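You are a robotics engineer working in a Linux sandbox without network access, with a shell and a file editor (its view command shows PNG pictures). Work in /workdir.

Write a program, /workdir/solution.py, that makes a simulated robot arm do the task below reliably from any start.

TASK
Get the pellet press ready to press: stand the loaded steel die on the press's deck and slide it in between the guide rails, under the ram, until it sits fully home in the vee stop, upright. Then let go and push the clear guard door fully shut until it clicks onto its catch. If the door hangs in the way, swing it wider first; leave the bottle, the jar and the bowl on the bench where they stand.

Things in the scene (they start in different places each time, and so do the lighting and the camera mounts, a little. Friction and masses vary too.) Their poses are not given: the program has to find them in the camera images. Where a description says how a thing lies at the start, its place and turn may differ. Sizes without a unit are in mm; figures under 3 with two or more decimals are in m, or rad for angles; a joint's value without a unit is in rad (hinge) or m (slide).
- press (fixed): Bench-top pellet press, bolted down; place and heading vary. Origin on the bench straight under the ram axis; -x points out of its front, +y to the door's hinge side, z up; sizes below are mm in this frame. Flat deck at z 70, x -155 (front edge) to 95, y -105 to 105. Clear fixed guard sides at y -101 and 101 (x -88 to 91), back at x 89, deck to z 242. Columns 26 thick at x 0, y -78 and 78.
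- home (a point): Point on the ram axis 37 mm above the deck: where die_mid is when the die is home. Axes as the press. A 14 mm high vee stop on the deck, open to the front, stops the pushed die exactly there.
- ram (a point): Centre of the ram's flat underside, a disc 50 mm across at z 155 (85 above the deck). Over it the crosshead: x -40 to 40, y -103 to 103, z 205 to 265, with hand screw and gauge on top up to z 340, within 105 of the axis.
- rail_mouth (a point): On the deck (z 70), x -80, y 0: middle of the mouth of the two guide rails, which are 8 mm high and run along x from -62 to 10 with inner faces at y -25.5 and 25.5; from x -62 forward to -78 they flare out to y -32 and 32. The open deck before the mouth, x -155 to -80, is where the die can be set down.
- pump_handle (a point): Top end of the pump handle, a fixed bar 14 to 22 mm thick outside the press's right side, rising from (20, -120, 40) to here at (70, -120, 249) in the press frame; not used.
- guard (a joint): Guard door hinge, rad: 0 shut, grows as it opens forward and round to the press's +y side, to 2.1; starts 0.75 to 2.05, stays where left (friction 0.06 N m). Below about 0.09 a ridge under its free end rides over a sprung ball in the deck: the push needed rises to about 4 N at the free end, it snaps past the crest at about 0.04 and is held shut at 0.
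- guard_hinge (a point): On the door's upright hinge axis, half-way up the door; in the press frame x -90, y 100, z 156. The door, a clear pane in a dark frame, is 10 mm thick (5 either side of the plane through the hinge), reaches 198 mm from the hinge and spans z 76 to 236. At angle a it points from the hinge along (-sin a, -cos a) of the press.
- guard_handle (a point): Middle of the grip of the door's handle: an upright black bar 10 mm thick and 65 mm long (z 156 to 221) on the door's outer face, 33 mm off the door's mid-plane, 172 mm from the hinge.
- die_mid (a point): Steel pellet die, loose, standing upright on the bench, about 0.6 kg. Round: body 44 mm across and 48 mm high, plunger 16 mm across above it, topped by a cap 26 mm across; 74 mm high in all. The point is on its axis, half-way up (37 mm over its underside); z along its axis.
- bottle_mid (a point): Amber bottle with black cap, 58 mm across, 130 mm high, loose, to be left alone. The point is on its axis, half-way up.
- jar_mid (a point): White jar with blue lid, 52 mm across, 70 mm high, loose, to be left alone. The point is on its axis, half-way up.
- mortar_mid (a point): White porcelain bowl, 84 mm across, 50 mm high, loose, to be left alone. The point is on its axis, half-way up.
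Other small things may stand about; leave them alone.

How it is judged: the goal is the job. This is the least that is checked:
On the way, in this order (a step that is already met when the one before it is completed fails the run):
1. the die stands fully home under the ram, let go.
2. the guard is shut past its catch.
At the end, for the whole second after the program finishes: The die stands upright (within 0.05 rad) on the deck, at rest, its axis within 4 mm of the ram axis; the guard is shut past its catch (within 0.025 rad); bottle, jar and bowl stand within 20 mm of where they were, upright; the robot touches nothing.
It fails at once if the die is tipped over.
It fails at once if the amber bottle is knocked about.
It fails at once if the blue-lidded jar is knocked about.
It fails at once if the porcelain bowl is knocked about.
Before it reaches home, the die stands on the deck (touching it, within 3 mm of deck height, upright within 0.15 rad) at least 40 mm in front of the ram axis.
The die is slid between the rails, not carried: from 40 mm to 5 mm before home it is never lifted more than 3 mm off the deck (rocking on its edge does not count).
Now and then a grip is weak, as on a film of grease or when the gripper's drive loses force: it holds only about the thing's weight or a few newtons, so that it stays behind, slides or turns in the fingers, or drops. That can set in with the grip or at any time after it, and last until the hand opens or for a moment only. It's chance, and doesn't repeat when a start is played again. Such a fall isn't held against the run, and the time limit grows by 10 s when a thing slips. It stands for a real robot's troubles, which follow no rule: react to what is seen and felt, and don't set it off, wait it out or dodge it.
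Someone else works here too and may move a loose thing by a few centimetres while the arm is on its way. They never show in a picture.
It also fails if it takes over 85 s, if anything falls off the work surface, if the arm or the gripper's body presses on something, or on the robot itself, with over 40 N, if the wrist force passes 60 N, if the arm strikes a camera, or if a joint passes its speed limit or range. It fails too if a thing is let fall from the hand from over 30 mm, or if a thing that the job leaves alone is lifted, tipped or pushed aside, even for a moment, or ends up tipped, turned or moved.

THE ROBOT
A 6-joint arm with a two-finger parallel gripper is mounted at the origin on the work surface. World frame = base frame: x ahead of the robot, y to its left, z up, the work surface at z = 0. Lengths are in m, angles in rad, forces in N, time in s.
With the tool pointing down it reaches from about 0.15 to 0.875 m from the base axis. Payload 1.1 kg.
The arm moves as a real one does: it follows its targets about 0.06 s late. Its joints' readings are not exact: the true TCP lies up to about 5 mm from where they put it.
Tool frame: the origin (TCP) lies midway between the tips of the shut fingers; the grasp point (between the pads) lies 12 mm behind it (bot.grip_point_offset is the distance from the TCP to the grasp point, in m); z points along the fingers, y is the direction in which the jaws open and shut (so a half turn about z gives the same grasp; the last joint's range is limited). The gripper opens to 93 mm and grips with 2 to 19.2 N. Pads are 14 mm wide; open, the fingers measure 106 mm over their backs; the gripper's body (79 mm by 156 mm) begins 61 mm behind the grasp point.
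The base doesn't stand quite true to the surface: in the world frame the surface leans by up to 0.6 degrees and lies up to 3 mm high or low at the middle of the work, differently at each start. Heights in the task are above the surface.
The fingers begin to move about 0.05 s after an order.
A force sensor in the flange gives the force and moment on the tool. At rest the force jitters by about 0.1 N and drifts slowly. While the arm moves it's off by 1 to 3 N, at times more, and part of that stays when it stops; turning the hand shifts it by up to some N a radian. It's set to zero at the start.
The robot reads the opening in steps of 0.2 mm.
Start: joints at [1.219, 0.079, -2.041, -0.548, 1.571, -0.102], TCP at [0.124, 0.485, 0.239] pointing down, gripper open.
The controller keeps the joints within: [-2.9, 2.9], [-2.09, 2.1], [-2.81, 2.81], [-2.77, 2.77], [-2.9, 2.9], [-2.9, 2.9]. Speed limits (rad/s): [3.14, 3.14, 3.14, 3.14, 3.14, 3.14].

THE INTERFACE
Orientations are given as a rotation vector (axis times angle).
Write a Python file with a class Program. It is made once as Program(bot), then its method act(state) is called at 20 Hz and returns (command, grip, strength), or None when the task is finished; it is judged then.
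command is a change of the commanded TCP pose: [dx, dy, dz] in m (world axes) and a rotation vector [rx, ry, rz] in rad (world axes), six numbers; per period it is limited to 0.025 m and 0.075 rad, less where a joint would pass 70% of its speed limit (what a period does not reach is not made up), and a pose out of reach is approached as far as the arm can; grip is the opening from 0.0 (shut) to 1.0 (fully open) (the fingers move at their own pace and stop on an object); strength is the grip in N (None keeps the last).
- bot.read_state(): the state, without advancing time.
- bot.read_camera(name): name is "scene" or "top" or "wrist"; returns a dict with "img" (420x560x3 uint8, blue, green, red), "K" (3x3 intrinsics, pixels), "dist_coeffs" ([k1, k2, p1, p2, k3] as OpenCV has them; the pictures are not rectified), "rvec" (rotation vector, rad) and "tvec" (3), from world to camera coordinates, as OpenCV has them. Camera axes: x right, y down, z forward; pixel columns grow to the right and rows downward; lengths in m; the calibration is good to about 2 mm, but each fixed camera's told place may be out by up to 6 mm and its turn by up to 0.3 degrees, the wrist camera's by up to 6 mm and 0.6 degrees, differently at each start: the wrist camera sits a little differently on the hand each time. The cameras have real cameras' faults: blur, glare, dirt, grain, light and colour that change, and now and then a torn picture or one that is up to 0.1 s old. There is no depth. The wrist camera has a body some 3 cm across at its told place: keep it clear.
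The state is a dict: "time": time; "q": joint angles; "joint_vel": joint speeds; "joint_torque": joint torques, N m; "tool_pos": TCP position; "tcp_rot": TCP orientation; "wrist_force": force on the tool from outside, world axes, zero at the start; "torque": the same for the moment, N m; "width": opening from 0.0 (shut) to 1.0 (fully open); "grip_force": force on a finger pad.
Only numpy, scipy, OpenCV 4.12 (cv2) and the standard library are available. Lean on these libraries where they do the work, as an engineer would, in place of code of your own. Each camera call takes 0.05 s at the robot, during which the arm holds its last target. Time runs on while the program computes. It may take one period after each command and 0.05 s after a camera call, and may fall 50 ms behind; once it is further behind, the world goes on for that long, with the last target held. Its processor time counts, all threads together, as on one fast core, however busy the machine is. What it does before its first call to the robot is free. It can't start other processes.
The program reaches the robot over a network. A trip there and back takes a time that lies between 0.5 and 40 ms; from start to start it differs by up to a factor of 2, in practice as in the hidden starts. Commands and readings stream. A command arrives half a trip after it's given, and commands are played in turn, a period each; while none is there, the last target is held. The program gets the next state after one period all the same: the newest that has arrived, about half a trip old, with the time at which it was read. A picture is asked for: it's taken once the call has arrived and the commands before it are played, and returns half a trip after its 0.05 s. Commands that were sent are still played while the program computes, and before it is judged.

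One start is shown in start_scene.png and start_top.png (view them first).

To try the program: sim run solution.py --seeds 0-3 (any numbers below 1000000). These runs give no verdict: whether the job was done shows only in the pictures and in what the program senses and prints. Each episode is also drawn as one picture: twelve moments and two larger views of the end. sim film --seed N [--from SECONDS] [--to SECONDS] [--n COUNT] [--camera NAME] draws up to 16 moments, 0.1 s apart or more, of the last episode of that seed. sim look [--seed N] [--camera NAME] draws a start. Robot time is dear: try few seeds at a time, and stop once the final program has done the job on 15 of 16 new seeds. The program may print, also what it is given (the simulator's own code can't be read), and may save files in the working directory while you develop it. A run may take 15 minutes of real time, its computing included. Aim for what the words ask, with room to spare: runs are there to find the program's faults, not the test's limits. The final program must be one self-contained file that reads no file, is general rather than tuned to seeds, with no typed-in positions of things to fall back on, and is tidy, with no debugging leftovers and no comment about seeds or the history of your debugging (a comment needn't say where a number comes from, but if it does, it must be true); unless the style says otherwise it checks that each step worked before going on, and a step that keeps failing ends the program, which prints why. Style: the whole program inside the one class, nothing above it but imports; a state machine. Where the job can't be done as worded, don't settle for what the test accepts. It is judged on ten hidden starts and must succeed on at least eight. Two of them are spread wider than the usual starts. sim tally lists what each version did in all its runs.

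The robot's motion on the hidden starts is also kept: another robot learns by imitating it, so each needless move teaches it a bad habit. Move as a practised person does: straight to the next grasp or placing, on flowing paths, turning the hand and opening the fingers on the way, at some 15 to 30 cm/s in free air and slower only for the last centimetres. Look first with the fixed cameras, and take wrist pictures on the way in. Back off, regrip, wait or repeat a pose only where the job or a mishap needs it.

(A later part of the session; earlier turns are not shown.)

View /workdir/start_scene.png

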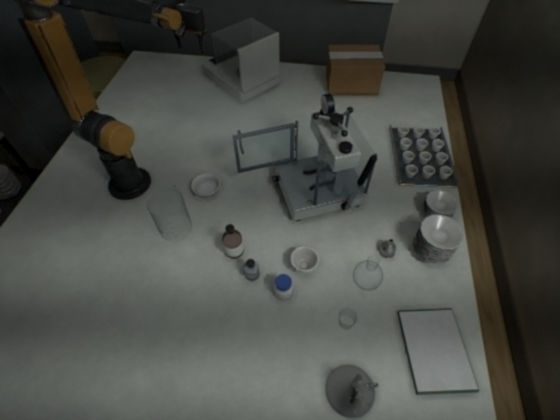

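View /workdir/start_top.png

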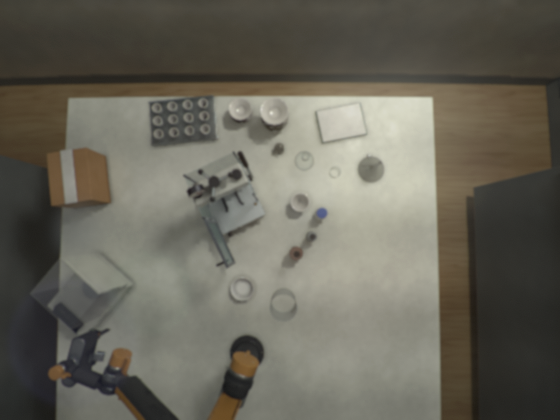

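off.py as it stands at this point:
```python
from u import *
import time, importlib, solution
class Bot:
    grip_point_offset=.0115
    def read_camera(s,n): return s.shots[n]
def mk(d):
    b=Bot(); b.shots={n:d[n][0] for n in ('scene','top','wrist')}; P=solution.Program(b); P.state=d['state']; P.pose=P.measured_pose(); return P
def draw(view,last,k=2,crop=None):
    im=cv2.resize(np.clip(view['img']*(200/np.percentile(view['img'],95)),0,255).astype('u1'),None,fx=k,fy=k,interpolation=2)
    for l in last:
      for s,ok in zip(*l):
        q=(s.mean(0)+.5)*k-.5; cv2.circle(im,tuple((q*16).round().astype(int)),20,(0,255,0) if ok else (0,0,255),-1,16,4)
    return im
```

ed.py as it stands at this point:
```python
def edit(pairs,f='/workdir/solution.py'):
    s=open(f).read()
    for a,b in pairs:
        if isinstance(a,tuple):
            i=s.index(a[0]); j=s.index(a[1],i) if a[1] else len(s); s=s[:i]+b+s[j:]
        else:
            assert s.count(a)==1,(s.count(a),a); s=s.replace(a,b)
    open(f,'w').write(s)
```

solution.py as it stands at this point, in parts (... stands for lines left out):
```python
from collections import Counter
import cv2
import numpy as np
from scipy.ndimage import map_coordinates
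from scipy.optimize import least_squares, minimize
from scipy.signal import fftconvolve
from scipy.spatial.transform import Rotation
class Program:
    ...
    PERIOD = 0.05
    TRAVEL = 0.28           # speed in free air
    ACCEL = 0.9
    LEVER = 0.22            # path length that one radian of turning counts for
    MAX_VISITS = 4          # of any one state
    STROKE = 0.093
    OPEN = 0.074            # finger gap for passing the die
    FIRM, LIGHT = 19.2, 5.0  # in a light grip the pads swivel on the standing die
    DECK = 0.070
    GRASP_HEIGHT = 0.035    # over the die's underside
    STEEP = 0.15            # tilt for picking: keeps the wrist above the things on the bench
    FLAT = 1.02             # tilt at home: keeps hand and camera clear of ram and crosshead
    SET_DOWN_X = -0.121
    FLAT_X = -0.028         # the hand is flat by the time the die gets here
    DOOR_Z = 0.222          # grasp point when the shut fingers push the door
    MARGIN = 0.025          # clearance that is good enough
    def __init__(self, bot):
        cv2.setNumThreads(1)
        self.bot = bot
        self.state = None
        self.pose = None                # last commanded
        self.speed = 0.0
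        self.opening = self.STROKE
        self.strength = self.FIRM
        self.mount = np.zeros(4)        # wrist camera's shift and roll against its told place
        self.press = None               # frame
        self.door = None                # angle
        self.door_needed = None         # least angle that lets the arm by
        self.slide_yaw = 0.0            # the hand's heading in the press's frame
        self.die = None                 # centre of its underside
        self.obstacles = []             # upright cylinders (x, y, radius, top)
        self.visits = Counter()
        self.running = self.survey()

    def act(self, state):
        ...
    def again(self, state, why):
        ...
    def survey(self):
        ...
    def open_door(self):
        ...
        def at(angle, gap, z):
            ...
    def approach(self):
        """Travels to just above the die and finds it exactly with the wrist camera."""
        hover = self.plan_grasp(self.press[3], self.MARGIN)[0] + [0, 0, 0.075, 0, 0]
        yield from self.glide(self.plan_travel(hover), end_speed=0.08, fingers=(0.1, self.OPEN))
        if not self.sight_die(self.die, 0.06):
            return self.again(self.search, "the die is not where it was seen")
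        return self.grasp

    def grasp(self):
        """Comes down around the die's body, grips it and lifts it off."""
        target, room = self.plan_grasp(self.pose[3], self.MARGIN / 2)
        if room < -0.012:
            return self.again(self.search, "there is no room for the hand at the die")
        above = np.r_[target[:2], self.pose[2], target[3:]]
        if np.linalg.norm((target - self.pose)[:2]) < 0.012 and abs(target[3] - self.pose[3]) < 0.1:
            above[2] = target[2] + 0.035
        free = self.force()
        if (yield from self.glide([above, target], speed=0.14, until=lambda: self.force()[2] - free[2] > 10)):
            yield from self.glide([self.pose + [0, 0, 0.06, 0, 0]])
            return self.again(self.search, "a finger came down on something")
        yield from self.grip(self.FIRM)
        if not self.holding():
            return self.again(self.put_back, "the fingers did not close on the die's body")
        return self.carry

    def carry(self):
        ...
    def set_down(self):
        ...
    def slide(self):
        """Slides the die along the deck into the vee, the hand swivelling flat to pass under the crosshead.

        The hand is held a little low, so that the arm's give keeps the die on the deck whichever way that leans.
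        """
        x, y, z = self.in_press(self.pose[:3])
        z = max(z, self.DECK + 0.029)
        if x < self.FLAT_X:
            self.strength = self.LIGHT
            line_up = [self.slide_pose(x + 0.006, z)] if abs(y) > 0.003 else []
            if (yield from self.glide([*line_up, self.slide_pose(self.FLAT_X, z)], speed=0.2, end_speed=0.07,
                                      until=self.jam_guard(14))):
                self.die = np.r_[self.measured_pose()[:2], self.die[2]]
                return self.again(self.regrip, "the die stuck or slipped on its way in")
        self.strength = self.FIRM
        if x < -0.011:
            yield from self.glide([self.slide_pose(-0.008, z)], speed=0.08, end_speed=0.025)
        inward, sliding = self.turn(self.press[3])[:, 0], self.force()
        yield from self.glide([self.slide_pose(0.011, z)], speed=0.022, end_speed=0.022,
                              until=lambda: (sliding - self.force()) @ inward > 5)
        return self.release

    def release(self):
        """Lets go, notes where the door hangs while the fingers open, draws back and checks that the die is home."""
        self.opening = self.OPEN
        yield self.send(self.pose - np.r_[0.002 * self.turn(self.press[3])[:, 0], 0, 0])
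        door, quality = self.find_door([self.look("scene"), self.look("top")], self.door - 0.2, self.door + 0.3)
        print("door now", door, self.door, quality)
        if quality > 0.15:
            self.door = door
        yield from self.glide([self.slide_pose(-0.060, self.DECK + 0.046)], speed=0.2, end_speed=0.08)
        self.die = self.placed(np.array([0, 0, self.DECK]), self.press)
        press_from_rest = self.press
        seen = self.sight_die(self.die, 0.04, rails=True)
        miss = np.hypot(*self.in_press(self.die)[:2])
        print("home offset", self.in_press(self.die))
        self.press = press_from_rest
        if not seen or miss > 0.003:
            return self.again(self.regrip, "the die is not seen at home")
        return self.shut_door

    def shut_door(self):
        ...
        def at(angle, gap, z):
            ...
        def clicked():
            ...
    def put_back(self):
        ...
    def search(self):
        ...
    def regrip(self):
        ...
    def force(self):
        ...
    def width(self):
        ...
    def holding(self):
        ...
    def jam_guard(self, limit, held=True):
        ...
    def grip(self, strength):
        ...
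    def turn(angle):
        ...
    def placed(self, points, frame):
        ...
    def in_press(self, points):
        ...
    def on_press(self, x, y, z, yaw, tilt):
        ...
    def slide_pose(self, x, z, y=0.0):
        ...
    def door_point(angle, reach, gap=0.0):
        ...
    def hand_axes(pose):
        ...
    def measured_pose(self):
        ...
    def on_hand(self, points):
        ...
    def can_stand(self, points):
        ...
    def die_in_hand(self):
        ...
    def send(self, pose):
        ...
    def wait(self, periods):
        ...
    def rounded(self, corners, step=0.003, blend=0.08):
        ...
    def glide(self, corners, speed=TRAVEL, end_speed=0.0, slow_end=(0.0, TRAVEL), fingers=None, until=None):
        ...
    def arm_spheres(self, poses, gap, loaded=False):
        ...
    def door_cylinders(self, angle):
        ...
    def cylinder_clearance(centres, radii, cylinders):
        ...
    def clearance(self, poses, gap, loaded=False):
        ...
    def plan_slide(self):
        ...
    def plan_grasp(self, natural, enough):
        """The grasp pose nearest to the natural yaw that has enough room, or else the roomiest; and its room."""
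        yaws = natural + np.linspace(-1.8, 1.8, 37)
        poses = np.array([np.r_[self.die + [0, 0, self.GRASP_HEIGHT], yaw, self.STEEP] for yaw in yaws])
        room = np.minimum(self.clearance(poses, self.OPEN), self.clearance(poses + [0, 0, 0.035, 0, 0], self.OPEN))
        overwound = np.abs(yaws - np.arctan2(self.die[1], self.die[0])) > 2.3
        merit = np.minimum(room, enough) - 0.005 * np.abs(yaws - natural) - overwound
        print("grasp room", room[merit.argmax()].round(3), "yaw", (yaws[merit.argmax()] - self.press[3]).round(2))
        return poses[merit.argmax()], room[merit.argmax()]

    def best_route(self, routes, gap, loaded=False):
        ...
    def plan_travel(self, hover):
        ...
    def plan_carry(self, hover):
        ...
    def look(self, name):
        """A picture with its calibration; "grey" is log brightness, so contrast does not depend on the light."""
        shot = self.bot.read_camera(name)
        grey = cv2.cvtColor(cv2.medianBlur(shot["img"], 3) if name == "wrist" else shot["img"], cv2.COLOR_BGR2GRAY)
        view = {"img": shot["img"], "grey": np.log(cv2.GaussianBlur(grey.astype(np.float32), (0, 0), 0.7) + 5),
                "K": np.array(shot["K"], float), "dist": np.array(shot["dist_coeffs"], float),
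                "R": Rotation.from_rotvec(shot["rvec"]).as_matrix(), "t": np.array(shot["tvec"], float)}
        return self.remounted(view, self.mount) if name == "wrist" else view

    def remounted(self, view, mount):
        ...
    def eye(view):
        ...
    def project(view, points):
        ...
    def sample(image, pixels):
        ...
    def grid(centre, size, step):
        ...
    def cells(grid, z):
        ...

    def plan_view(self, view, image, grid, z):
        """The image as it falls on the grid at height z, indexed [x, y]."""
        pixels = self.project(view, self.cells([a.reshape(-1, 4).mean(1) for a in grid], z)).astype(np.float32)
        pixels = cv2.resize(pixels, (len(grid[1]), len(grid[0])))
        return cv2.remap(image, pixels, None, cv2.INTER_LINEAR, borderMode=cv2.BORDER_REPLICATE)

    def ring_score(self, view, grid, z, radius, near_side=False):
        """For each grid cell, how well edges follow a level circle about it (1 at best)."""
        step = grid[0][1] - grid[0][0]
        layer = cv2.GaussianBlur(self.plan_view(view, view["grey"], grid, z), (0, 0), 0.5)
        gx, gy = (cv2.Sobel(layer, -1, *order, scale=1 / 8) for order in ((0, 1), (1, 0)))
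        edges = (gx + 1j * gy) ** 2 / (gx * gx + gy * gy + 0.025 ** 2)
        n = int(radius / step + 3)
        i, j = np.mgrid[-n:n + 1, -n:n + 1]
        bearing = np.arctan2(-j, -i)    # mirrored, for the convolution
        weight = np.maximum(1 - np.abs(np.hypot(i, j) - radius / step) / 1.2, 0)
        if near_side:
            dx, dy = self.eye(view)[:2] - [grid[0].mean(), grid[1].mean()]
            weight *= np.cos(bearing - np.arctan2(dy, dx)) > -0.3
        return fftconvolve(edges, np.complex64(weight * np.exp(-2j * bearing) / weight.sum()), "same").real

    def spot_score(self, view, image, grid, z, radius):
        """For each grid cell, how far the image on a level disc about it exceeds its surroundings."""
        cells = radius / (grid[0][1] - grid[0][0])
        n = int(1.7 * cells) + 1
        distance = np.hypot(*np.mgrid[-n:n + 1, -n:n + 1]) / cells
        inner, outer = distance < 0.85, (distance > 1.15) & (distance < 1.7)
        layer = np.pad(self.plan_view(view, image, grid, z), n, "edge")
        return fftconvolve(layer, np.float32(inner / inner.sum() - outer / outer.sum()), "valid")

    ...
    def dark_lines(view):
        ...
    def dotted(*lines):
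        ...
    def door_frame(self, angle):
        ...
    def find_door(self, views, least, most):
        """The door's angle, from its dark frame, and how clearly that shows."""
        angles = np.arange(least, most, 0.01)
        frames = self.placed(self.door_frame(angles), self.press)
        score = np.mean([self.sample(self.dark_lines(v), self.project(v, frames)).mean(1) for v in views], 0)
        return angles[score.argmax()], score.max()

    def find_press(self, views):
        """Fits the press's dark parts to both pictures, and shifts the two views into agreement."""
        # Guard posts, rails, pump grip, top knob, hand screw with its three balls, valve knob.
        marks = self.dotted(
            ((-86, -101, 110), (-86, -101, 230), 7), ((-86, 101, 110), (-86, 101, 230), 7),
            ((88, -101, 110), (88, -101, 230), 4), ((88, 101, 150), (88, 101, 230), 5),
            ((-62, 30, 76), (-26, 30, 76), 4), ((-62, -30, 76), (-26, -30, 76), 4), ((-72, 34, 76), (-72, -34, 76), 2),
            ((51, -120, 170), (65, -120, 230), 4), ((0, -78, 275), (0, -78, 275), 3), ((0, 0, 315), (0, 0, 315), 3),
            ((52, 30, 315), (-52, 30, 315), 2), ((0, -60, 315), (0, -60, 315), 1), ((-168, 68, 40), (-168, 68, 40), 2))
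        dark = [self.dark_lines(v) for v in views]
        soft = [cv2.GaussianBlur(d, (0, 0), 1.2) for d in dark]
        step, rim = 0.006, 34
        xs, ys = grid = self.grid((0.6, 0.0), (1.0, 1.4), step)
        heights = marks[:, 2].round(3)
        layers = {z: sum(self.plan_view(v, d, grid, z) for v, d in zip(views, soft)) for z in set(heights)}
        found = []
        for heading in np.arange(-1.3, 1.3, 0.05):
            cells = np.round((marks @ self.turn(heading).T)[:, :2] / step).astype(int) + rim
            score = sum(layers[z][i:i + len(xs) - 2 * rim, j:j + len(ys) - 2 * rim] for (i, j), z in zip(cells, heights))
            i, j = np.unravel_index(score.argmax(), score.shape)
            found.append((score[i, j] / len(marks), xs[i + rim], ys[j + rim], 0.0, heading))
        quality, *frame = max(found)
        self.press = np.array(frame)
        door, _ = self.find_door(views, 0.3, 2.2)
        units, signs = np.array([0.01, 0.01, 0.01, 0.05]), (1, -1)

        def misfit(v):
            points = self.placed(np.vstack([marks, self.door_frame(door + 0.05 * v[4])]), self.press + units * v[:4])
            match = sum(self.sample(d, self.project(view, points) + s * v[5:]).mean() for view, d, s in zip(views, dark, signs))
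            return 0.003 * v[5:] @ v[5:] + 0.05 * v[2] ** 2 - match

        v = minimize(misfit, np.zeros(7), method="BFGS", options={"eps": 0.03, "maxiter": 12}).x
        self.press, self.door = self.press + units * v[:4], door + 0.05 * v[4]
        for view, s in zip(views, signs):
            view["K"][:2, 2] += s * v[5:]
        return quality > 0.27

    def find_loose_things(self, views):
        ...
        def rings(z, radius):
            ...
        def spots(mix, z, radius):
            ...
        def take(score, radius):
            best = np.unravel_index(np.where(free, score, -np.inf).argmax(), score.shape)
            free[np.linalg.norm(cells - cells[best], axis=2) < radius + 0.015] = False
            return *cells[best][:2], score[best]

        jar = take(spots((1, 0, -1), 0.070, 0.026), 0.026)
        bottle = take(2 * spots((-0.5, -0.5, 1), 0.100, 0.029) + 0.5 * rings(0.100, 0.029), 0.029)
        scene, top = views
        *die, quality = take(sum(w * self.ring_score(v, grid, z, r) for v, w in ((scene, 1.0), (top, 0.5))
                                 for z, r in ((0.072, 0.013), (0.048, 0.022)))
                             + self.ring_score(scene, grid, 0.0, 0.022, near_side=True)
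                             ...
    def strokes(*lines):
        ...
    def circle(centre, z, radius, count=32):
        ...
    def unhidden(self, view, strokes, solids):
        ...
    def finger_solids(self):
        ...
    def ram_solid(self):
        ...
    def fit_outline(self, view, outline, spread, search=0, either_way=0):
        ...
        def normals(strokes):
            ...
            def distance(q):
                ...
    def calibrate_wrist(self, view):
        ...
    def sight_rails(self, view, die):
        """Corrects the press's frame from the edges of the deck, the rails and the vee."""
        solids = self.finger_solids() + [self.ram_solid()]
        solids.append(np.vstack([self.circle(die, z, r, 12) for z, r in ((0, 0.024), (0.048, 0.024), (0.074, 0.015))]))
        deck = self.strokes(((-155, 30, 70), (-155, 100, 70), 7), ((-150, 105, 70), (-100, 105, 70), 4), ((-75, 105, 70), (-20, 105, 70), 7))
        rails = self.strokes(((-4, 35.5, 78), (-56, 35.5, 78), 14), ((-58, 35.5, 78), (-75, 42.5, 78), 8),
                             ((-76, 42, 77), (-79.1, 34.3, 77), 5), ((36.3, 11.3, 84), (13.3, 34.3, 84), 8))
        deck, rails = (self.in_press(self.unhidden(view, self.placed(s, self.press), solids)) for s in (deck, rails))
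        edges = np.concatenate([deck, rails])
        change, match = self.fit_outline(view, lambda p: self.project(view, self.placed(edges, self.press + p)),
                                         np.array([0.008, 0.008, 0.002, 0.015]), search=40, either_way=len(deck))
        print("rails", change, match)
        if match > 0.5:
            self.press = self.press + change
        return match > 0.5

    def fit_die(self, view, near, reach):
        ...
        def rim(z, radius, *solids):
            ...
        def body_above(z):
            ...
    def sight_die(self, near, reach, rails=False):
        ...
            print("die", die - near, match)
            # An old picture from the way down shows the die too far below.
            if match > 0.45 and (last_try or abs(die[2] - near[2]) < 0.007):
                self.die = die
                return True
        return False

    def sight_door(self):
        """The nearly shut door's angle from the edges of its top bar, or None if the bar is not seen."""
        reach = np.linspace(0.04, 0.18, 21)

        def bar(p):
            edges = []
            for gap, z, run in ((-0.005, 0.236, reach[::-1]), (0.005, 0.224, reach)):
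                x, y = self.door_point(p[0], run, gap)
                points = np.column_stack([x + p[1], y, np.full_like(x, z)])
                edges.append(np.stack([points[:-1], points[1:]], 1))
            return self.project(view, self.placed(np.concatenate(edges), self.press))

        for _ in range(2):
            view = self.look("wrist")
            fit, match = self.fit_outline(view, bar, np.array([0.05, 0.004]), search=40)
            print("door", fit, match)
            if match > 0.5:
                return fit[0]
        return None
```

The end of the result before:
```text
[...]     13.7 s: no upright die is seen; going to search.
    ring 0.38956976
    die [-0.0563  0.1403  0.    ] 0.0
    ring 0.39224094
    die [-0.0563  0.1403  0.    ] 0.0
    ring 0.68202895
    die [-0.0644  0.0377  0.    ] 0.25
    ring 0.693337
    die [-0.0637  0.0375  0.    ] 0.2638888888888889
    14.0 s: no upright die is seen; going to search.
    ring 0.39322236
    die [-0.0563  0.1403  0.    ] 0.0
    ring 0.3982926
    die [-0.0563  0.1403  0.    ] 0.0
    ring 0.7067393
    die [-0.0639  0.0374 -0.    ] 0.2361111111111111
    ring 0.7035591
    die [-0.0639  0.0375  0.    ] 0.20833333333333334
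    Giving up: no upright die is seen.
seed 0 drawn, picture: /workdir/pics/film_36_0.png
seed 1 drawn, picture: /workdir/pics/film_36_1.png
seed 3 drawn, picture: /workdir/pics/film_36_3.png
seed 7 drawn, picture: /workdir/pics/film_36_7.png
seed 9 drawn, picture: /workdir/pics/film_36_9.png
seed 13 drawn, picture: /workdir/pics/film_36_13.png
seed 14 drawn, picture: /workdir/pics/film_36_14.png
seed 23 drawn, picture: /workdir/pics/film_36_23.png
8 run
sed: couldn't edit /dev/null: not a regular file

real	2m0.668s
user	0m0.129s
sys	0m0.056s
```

```bash
cd /workdir; cat > t6.py <<'E'
from off import *
import io,contextlib
def replay(seed):
    d=load(seed,'r'); P=solution.Program(Bot()); P.bot.shots={}
    for p in d['pics']:
        if p['name']!='wrist': continue
        P.bot.shots['wrist']=p['shot']; P.state=p['state']
        if p['press'].ndim: P.press=p['press'].copy()
        if p['step']=='survey':
            with contextlib.redirect_stdout(io.StringIO()): P.calibrate_wrist(P.look('wrist'))
            continue
        yield P,p,P.look('wrist')
if __name__=='__main__':
  ims=[]
  for seed in (0,3,9,14,23):
    seen=set()
    for P,p,v in replay(seed):
        if p['step'] in seen or p['step'] not in ('carry','release'): continue
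        seen.add(p['step']); home=P.placed(np.array([0,0,.07]),P.press)
        P.sight_rails(v,home if p['step']=='release' else P.die_in_hand()); ims.append(draw(v,[P.last],1.2))
  cv2.imwrite('a.png',mont(ims,3))
E
python3 t6.py
```

View /workdir/a.png

```text
rails [-0.0069 -0.0045 -0.0023  0.0105] 0.8625
rails [ 0.0013 -0.0001 -0.0003  0.0046] 0.8484848484848485
rails [-0.0014  0.0075 -0.0043  0.009 ] 0.8947368421052632
rails [0.0014 0.0002 0.0001 0.0032] 0.9701492537313433
rails [-0.0048 -0.0071 -0.0007  0.0021] 0.4189189189189189
rails [ 0.0008  0.0011 -0.0036  0.0167] 0.5522388059701493
rails [ 0.0011 -0.004  -0.0022  0.0165] 0.8607594936708861
rails [0.0013 0.0005 0.0003 0.0034] 0.8805970149253731
rails [-0.0045  0.0039 -0.0045  0.0246] 0.9102564102564102
rails [ 0.0012 -0.0007  0.0007 -0.0001] 1.0
```

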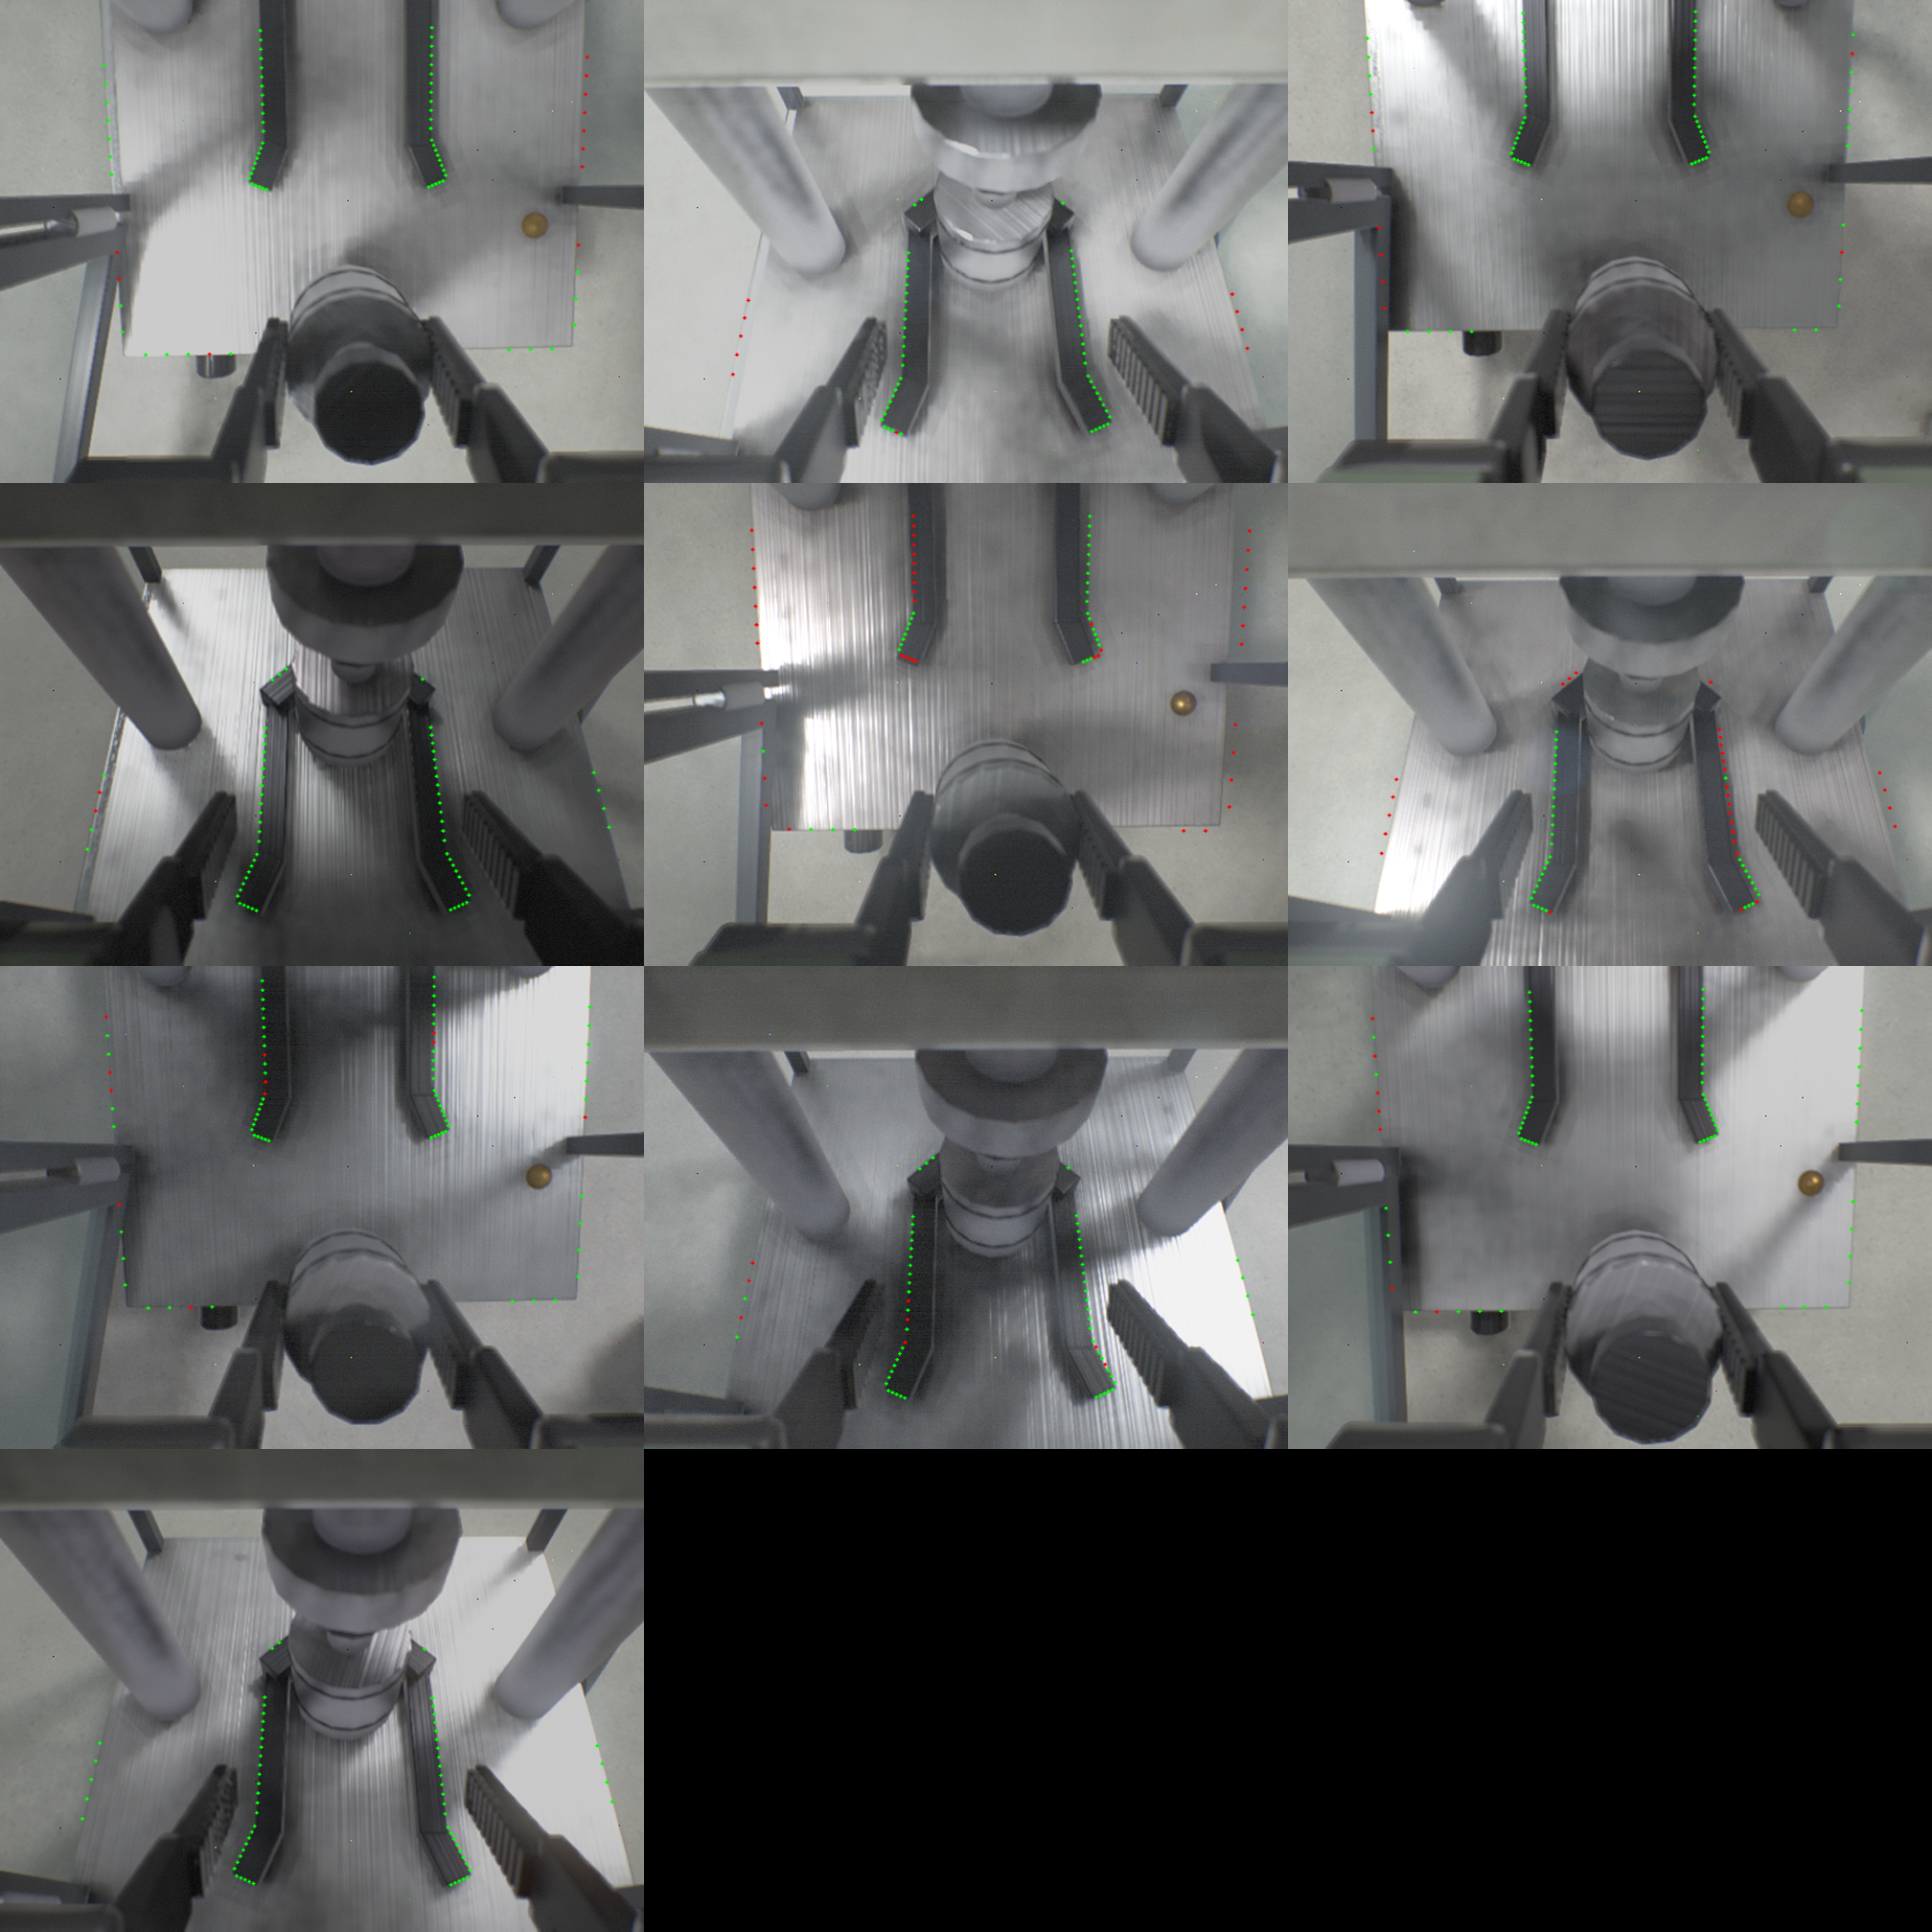

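```bash
cd /workdir; cat > e5.py <<'E'
from ed import edit
edit([
(("    def ring_score","    def spot_score"),'''    def ring_kernel(self, view, grid, radius, arc):
        """Convolution weights on a circle, within arc of the side that faces the camera; and each cell's bearing."""
        cells = radius / (grid[0][1] - grid[0][0])
        n = int(cells + 2)
        i, j = np.mgrid[n:-n - 1:-1, n:-n - 1:-1]
        dx, dy = self.eye(view)[:2] - [grid[0].mean(), grid[1].mean()]
        bearing = np.arctan2(j, i)
        weight = np.maximum(1 - np.abs(np.hypot(i, j) - cells) / 1.2, 0) * (np.cos(bearing - np.arctan2(dy, dx)) >= np.cos(arc))
        return np.float32(weight / weight.sum()), bearing

    def ring_score(self, view, grid, z, radius, arc=np.pi):
        """For each grid cell, how well edges follow a level circle about it (1 at best)."""
        layer = cv2.GaussianBlur(self.plan_view(view, view["grey"], grid, z), (0, 0), 0.5)
        gx, gy = (cv2.Sobel(layer, -1, *order, scale=1 / 8) for order in ((0, 1), (1, 0)))
        edges = (gx + 1j * gy) ** 2 / (gx * gx + gy * gy + 0.025 ** 2)
        weight, bearing = self.ring_kernel(view, grid, radius, arc)
        return fftconvolve(edges, np.complex64(weight * np.exp(-2j * bearing)), "same").real

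    def groove_score(self, view, grid, z):
        """For each grid cell, how well both dark grooves of a die that stands there at height z show (1 at best)."""
        dark = np.tanh(cv2.morphologyEx(view["grey"], cv2.MORPH_BLACKHAT, np.ones((9, 1), np.uint8)) / 0.2)
        weight, _ = self.ring_kernel(view, grid, 0.0217, 1.0)
        return np.minimum(*(fftconvolve(self.plan_view(view, dark, grid, z + up), weight, "same") for up in (0.013, 0.0415)))

'''),
("self.ring_score(scene, grid, 0.0, 0.022, near_side=True)","self.ring_score(scene, grid, 0.0, 0.022, arc=1.9)"),
(("        change, match = self.fit_outline(view, lambda p: self.project(view, self.placed(edges","    def sight_door"),'''        best, frame = 0.5, None
        for rise in (0.0, -0.007, 0.007):
            start = self.press + [0, 0, rise, 0]
            change, match = self.fit_outline(view, lambda p: self.project(view, self.placed(edges, start + p)),
                                             np.array([0.008, 0.008, 0.004, 0.015]), search=40, either_way=len(deck))
            print("rails", rise, change, match)
            if match > best:
                best, frame = match, start + change
            if best > 0.75:
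                break
        if frame is not None:
            self.press = frame
        return frame is not None

    def find_die(self, view, near, reach):
        """The underside of an upright die within reach of near and at about its height, or None."""
        on_deck = self.in_press(near)[2] > self.DECK / 2
        step = 0.001 if on_deck else 0.0015
        border = int(0.024 / step)
        grid = self.grid(near[:2], 2 * [2 * (reach + border * step)], step)
        score = sum(self.ring_score(view, grid, near[2] + z, r) for z, r in ((0.074, 0.013), (0.047, 0.022)))
        score += 0.5 * self.ring_score(view, grid, near[2], 0.022, arc=1.9)
        if on_deck:
            score += 2 * self.groove_score(view, grid, near[2])
        score = np.where(self.can_stand(self.cells(grid, near[2])), score, 0)[border:-border, border:-border]
        i, j = np.unravel_index(score.argmax(), score.shape)
        centre = np.array([grid[0][i + border], grid[1][j + border], near[2]])
        s2 = score.copy(); s2[max(i-6,0):i+7,max(j-6,0):j+7]=0; print("ring", score.max(), s2.max())
        if score.max() < 1.2:
            return None
        return centre if on_deck else self.fit_die(view, centre)

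    def fit_die(self, view, centre):
        """Refines the place and height of a die on the bench from its rims; None if they do not fit."""
        def rim(z, radius, *solids):
            points = self.circle(centre, z, radius)
            return self.unhidden(view, np.stack([points[:-1], points[1:]], 1), self.finger_solids() + list(solids))

        cap = np.vstack([self.circle(centre, z, 0.0135, 12) for z in (0.064, 0.074)])
        body = np.vstack([self.circle(centre, z, r, 16) for z, r in ((0.006, 0.021), (0.048, 0.0225))])
        rims = np.concatenate([rim(0.0735, 0.0127), rim(0.047, 0.0216, cap), rim(0.001, 0.0216, body)])
        change, match = self.fit_outline(view, lambda p: self.project(view, rims + p),
                                         np.array([0.004, 0.004, 0.003]), either_way=len(rims))
        print("die", change, match)
        return centre + change if match > 0.45 else None

    def sight_die(self, near, reach, rails=False):
        """Updates the die's place from the wrist camera, and with rails the press's from the same picture."""
        for last_try in (False, True):
            view = self.look("wrist")
            if rails:
                self.sight_rails(view, near)
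                near = np.r_[near[:2], self.press[2] + self.DECK]
            die = self.find_die(view, near, reach)
            # An old picture from the way down shows the die too far below.
            if die is not None and (last_try or abs(die[2] - near[2]) < 0.007):
                self.die = die
                return True
        return False

'''),
("""            print("door", fit, match)
            if match > 0.5:""","""            print("door", fit, match)
            if match > 0.4:"""),
("        self.press = None               # frame\n","""        self.shift = {"scene": 0, "top": 0}  # in pixels, to make the fixed cameras agree
        self.press = None               # frame
        self.press_from_afar = None     # frame, as the fixed cameras have it
        self.felt_home = False
"""),
("""        return self.remounted(view, self.mount) if name == "wrist" else view
""","""        if name == "wrist":
            return self.remounted(view, self.mount)
        view["K"][:2, 2] += self.shift[name]
        return view
"""),
("self.placed(self.door_frame(angles), self.press)","self.placed(self.door_frame(angles), self.press_from_afar)"),
("        self.press = np.array(frame)\n","        self.press_from_afar = frame = np.array(frame)\n"),
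("door + 0.05 * v[4])]), self.press + units * v[:4])","door + 0.05 * v[4])]), frame + units * v[:4])"),
("""        self.press, self.door = self.press + units * v[:4], door + 0.05 * v[4]
        for view, s in zip(views, signs):
""","""        self.press = self.press_from_afar = frame + units * v[:4]
        self.door = door + 0.05 * v[4]
        for view, name, s in zip(views, ("scene", "top"), signs):
            self.shift[name] += s * v[5:]
"""),
("""        yield from self.glide([self.slide_pose(0.011, z)], speed=0.022, end_speed=0.022,
                              until=lambda: (sliding - self.force()) @ inward > 5)
""","""        stopped = yield from self.glide([self.slide_pose(0.011, z)], speed=0.022, end_speed=0.022,
                                        until=lambda: (sliding - self.force()) @ inward > 5)
        self.felt_home = stopped and self.holding() and -0.002 < self.in_press(self.measured_pose()[:3])[0] < 0.006
        print("felt", self.felt_home, self.in_press(self.measured_pose()[:3]))
"""),
("""        if not seen or miss > 0.003:
            return self.again(self.regrip, "the die is not seen at home")
        return self.shut_door
""","""        if miss < 0.003 if seen else self.felt_home:
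            return self.shut_door
        return self.again(self.regrip, "the die is not home")
"""),
("- 0.005 * np.abs(yaws - natural)","- 0.007 * np.abs(yaws - natural)"),
("self.plan_grasp(self.press[3], self.MARGIN)[0]","self.plan_grasp(self.press[3], 0.022)[0]"),
("self.plan_grasp(self.pose[3], self.MARGIN / 2)","self.plan_grasp(self.pose[3], 0.012)"),
])
E
python3 e5.py; cat > t7.py <<'E'
from t6 import *
import sys
for seed in map(int,sys.argv[1:]):
    print('==',seed); last=None;n={}
    for P,p,v in replay(seed):
        st=p['step']; n[st]=n.get(st,0)+1
        if n[st]>2 or st=='shut_door': continue
        b=io.StringIO()
        with contextlib.redirect_stdout(b):
            if st in('carry','set_down'):
                P.sight_rails(v,P.die_in_hand()); last=P.press.copy()
            else: P.press=last.copy() if last is not None else P.press
            home=P.placed(np.array([0,0,.07]),P.press); r=None
            if st in('release','regrip'):
                P.sight_rails(v,home); home=P.placed(np.array([0,0,.07]),P.press); r=P.find_die(v,home,.07)
            if st=='set_down': r=P.find_die(v,np.r_[P.die_in_hand()[:2],home[2]],.07)
            if st=='search': r=P.find_die(v,home,.14); P.find_die(v,home-[0,0,.07],.14)
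            if st=='approach': r=P.find_die(v,p['die'],.06)
        print(st,b.getvalue().replace('\n',' ; '),None if r is None else (P.in_press(r)*1000).round(1))
E
python3 t7.py 0 1 3 5 7 8 9 13 14 23 | sed -E 's/(0\.[0-9]{3})[0-9]{3,}/\1/g'
```

```text
== 0
approach ring 1.8926663 0.735 ; die [ 0.0007 -0.0001 -0.0015] 0.714 ;  [ -90.3 -307.3   -1.5]
carry rails 0.0 [-0.0069 -0.0045 -0.0023  0.0104] 0.8625 ;  None
set_down rails 0.0 [-0.0002 -0.0006  0.0001 -0.0043] 0.844 ; ring 2.017374 0.784 ;  [-120.1    0.4   70. ]
release rails 0.0 [ 0.0013 -0.0001 -0.0004  0.0045] 0.848 ; ring 1.4908252 0.721 ;  [-0.5  0.5 70. ]
release rails 0.0 [ 0.001  -0.0001 -0.0006  0.0032] 0.848 ; ring 1.4958894 0.693 ;  [ 0.5  0.5 70. ]
== 1
approach ring 1.6585923 0.759 ; die [-0.0012 -0.0001  0.0024] 0.739 ;  [-223.3 -348.6    2.4]
carry rails 0.0 [-0.0034 -0.0033  0.     -0.0012] 0.911 ;  None
set_down rails 0.0 [ 0.0001 -0.0006 -0.0001 -0.0038] 0.84 ; ring 1.7979293 0.835 ;  [-120.    -0.7   70. ]
release rails 0.0 [ 0.0015  0.0002 -0.0004  0.0009] 0.865 ; ring 1.3339753 0.654 ;  [-0.7 -0.2 70. ]
== 3
approach ring 1.8981336 0.806 ; die [-0.0004 -0.0007 -0.0048] 0.830 ;  [-115.9 -161.5   -4.8]
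carry rails 0.0 [-0.0014  0.0075 -0.0043  0.009 ] 0.894 ;  None
set_down rails 0.0 [ 0.0002 -0.0008  0.0002 -0.0025] 0.890 ; ring 1.7504992 0.785 ;  [-119.2   -0.3   70. ]
release rails 0.0 [0.0013 0.0002 0.0001 0.0032] 0.970 ; ring 1.354419 0.804 ;  [-0.6 -0.4 70. ]
release rails 0.0 [ 0.0006 -0.0001  0.0005  0.0021] 0.940 ; ring 1.561888 0.804 ;  [ 0.4 -0.6 70. ]
regrip rails 0.0 [ 0.0003 -0.0001  0.0004  0.0027] 0.911 ; ring 1.4536014 0.832 ;  [ 0.4 -0.6 70. ]
regrip rails 0.0 [ 0.0003 -0.0001  0.0004  0.0029] 0.926 ; ring 1.4778771 0.788 ;  [ 0.6  0.4 70. ]
search ring 0.925 0.662 ; ring 0.442 0.396 ;  None
search ring 0.923 0.669 ; ring 0.420 0.406 ;  None
== 5
approach ring 1.8612697 0.803 ; die [-0.002   0.     -0.0041] 0.830 ;  [-231.3 -487.4   -4.1]
carry rails 0.0 [-0.0028  0.0012 -0.0014  0.002 ] 0.837 ;  None
set_down rails 0.0 [-0.0002 -0.0004 -0.     -0.0026] 0.928 ; ring 1.6837459 0.902 ;  [-119.8    0.1   70. ]
release rails 0.0 [ 0.0008 -0.0004 -0.     -0.0001] 0.924 ; ring 1.6820225 0.668 ;  [-0.4  0.6 70. ]
== 7
approach ring 2.0199683 0.844 ; die [-0.0009  0.0005  0.0001] 0.928 ;  [-238.7 -217.3    0.1]
carry rails 0.0 [-0.0041  0.002  -0.0015  0.0139] 0.973 ;  None
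set_down rails 0.0 [ 0.     -0.0003  0.0004 -0.0026] 0.973 ; ring 1.7646589 0.769 ;  [-119.5   -0.1   70. ]
release rails 0.0 [ 0.0013 -0.0005  0.0003 -0.0017] 1.0 ; ring 1.414094 0.673 ;  [-0.4  0.5 70. ]
== 8
approach ring 1.5832545 0.782 ; die [ 0.0002 -0.0006  0.0005] 0.739 ;  [-390.6 -391.5    0.5]
carry rails 0.0 [-0.0082  0.0076 -0.0017  0.0058] 0.935 ;  None
set_down rails 0.0 [ 0.0001 -0.0005  0.0006 -0.0039] 0.906 ; ring 1.7652905 0.929 ;  [-119.8   -0.4   70. ]
release rails 0.0 [ 0.0013  0.0003 -0.0001 -0.    ] 0.939 ; ring 1.8854688 0.875 ;  [-0.6 -0.3 70. ]
== 9
approach ring 1.8746334 0.817 ; die [ 0.0005 -0.0011 -0.002 ] 0.768 ;  [-348.8 -244.5   -2. ]
carry rails 0.0 [-0.0048 -0.0071 -0.0008  0.002 ] 0.513 ; rails -0.007 [-0.007  -0.0053 -0.0003  0.0131] 0.878 ;  None
set_down rails 0.0 [-0.0066 -0.0065  0.0009  0.0129] 0.590 ; rails -0.007 [-0.0074 -0.0056  0.0007  0.0156] 0.848 ; ring 1.6205983 0.771 ;  [-110.4    3.5   70. ]
release rails 0.0 [ 0.0015  0.0001 -0.0007  0.0019] 0.850 ; ring 1.2942728 0.599 ;  [-0.3  0.6 70. ]
release rails 0.0 [ 0.001  -0.     -0.0001  0.0026] 0.805 ; ring 1.4758977 0.628 ;  [-0.3  0.6 70. ]
regrip rails 0.0 [ 0.0007 -0.0003  0.0001  0.0011] 0.850 ; ring 1.3866422 0.612 ;  [-0.3  0.6 70. ]
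regrip rails 0.0 [ 0.0007 -0.0003  0.0001  0.0006] 0.835 ; ring 1.4093518 0.607 ;  [-0.3  0.6 70. ]
search ring 0.809 0.660 ; ring 0.383 0.360 ;  None
search ring 0.816 0.638 ; ring 0.357 0.352 ;  None
== 13
approach ring 1.8696084 0.717 ; die [ 0.0004 -0.0006 -0.0024] 0.802 ;  [-238.5 -205.2   -2.4]
carry rails 0.0 [-0.0041 -0.0027 -0.004   0.0092] 0.776 ;  None
set_down rails 0.0 [-0.0004 -0.0005  0.0009 -0.0005] 0.826 ; ring 2.3041286 0.932 ;  [-118.8    0.1   70. ]
release rails 0.0 [ 0.0012 -0.0006 -0.0002  0.0004] 0.865 ; ring 1.8052394 0.838 ;  [-0.4  0.6 70. ]
== 14
approach ring 2.0659573 0.866 ; die [-0.0006 -0.0005  0.0014] 0.871 ;  [-147.7 -293.3    1.4]
carry rails 0.0 [ 0.0011 -0.004  -0.0022  0.0164] 0.860 ;  None
set_down rails 0.0 [-0.0001 -0.0007  0.0002 -0.0024] 0.906 ; ring 1.9601738 0.788 ;  [-120.5    0.2   70. ]
release rails 0.0 [0.0013 0.0005 0.0003 0.0036] 0.865 ; ring 1.5458845 0.770 ;  [-0.7 -0.3 70. ]
== 23
approach ring 1.5291725 0.756 ; die [ 0.0031 -0.0019 -0.0029] 0.685 ;  [ -49.2 -354.1   -2.9]
carry rails 0.0 [-0.0045  0.0039 -0.0045  0.0245] 0.910 ;  None
set_down rails 0.0 [ 0.0001 -0.0009  0.0007 -0.0064] 0.911 ; ring 1.7867289 0.948 ;  [-118.8    0.2   70. ]
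release rails 0.0 [ 0.0012 -0.0006  0.0007  0.0004] 0.984 ; ring 1.5359635 0.838 ;  [-0.5  0.5 70. ]
release rails 0.0 [ 0.0009 -0.0006  0.0009  0.001 ] 1.0 ; ring 1.5754601 0.819 ;  [-0.4  1.5 70. ]
regrip rails 0.0 [ 0.0005 -0.0007  0.0009 -0.0001] 0.956 ; ring 1.6164892 0.848 ;  [-0.4  1.5 70. ]
regrip rails 0.0 [ 0.0005 -0.0007  0.0008 -0.0005] 0.985 ; ring 1.5611014 0.856 ;  [-0.4  1.5 70. ]
search ring 1.3420554 0.772 ; ring 0.391 0.373 ;  [-0.5  0.5 70. ]
search ring 1.2414882 0.732 ; ring 0.398 0.371 ;  [-0.5  0.5 70. ]
```

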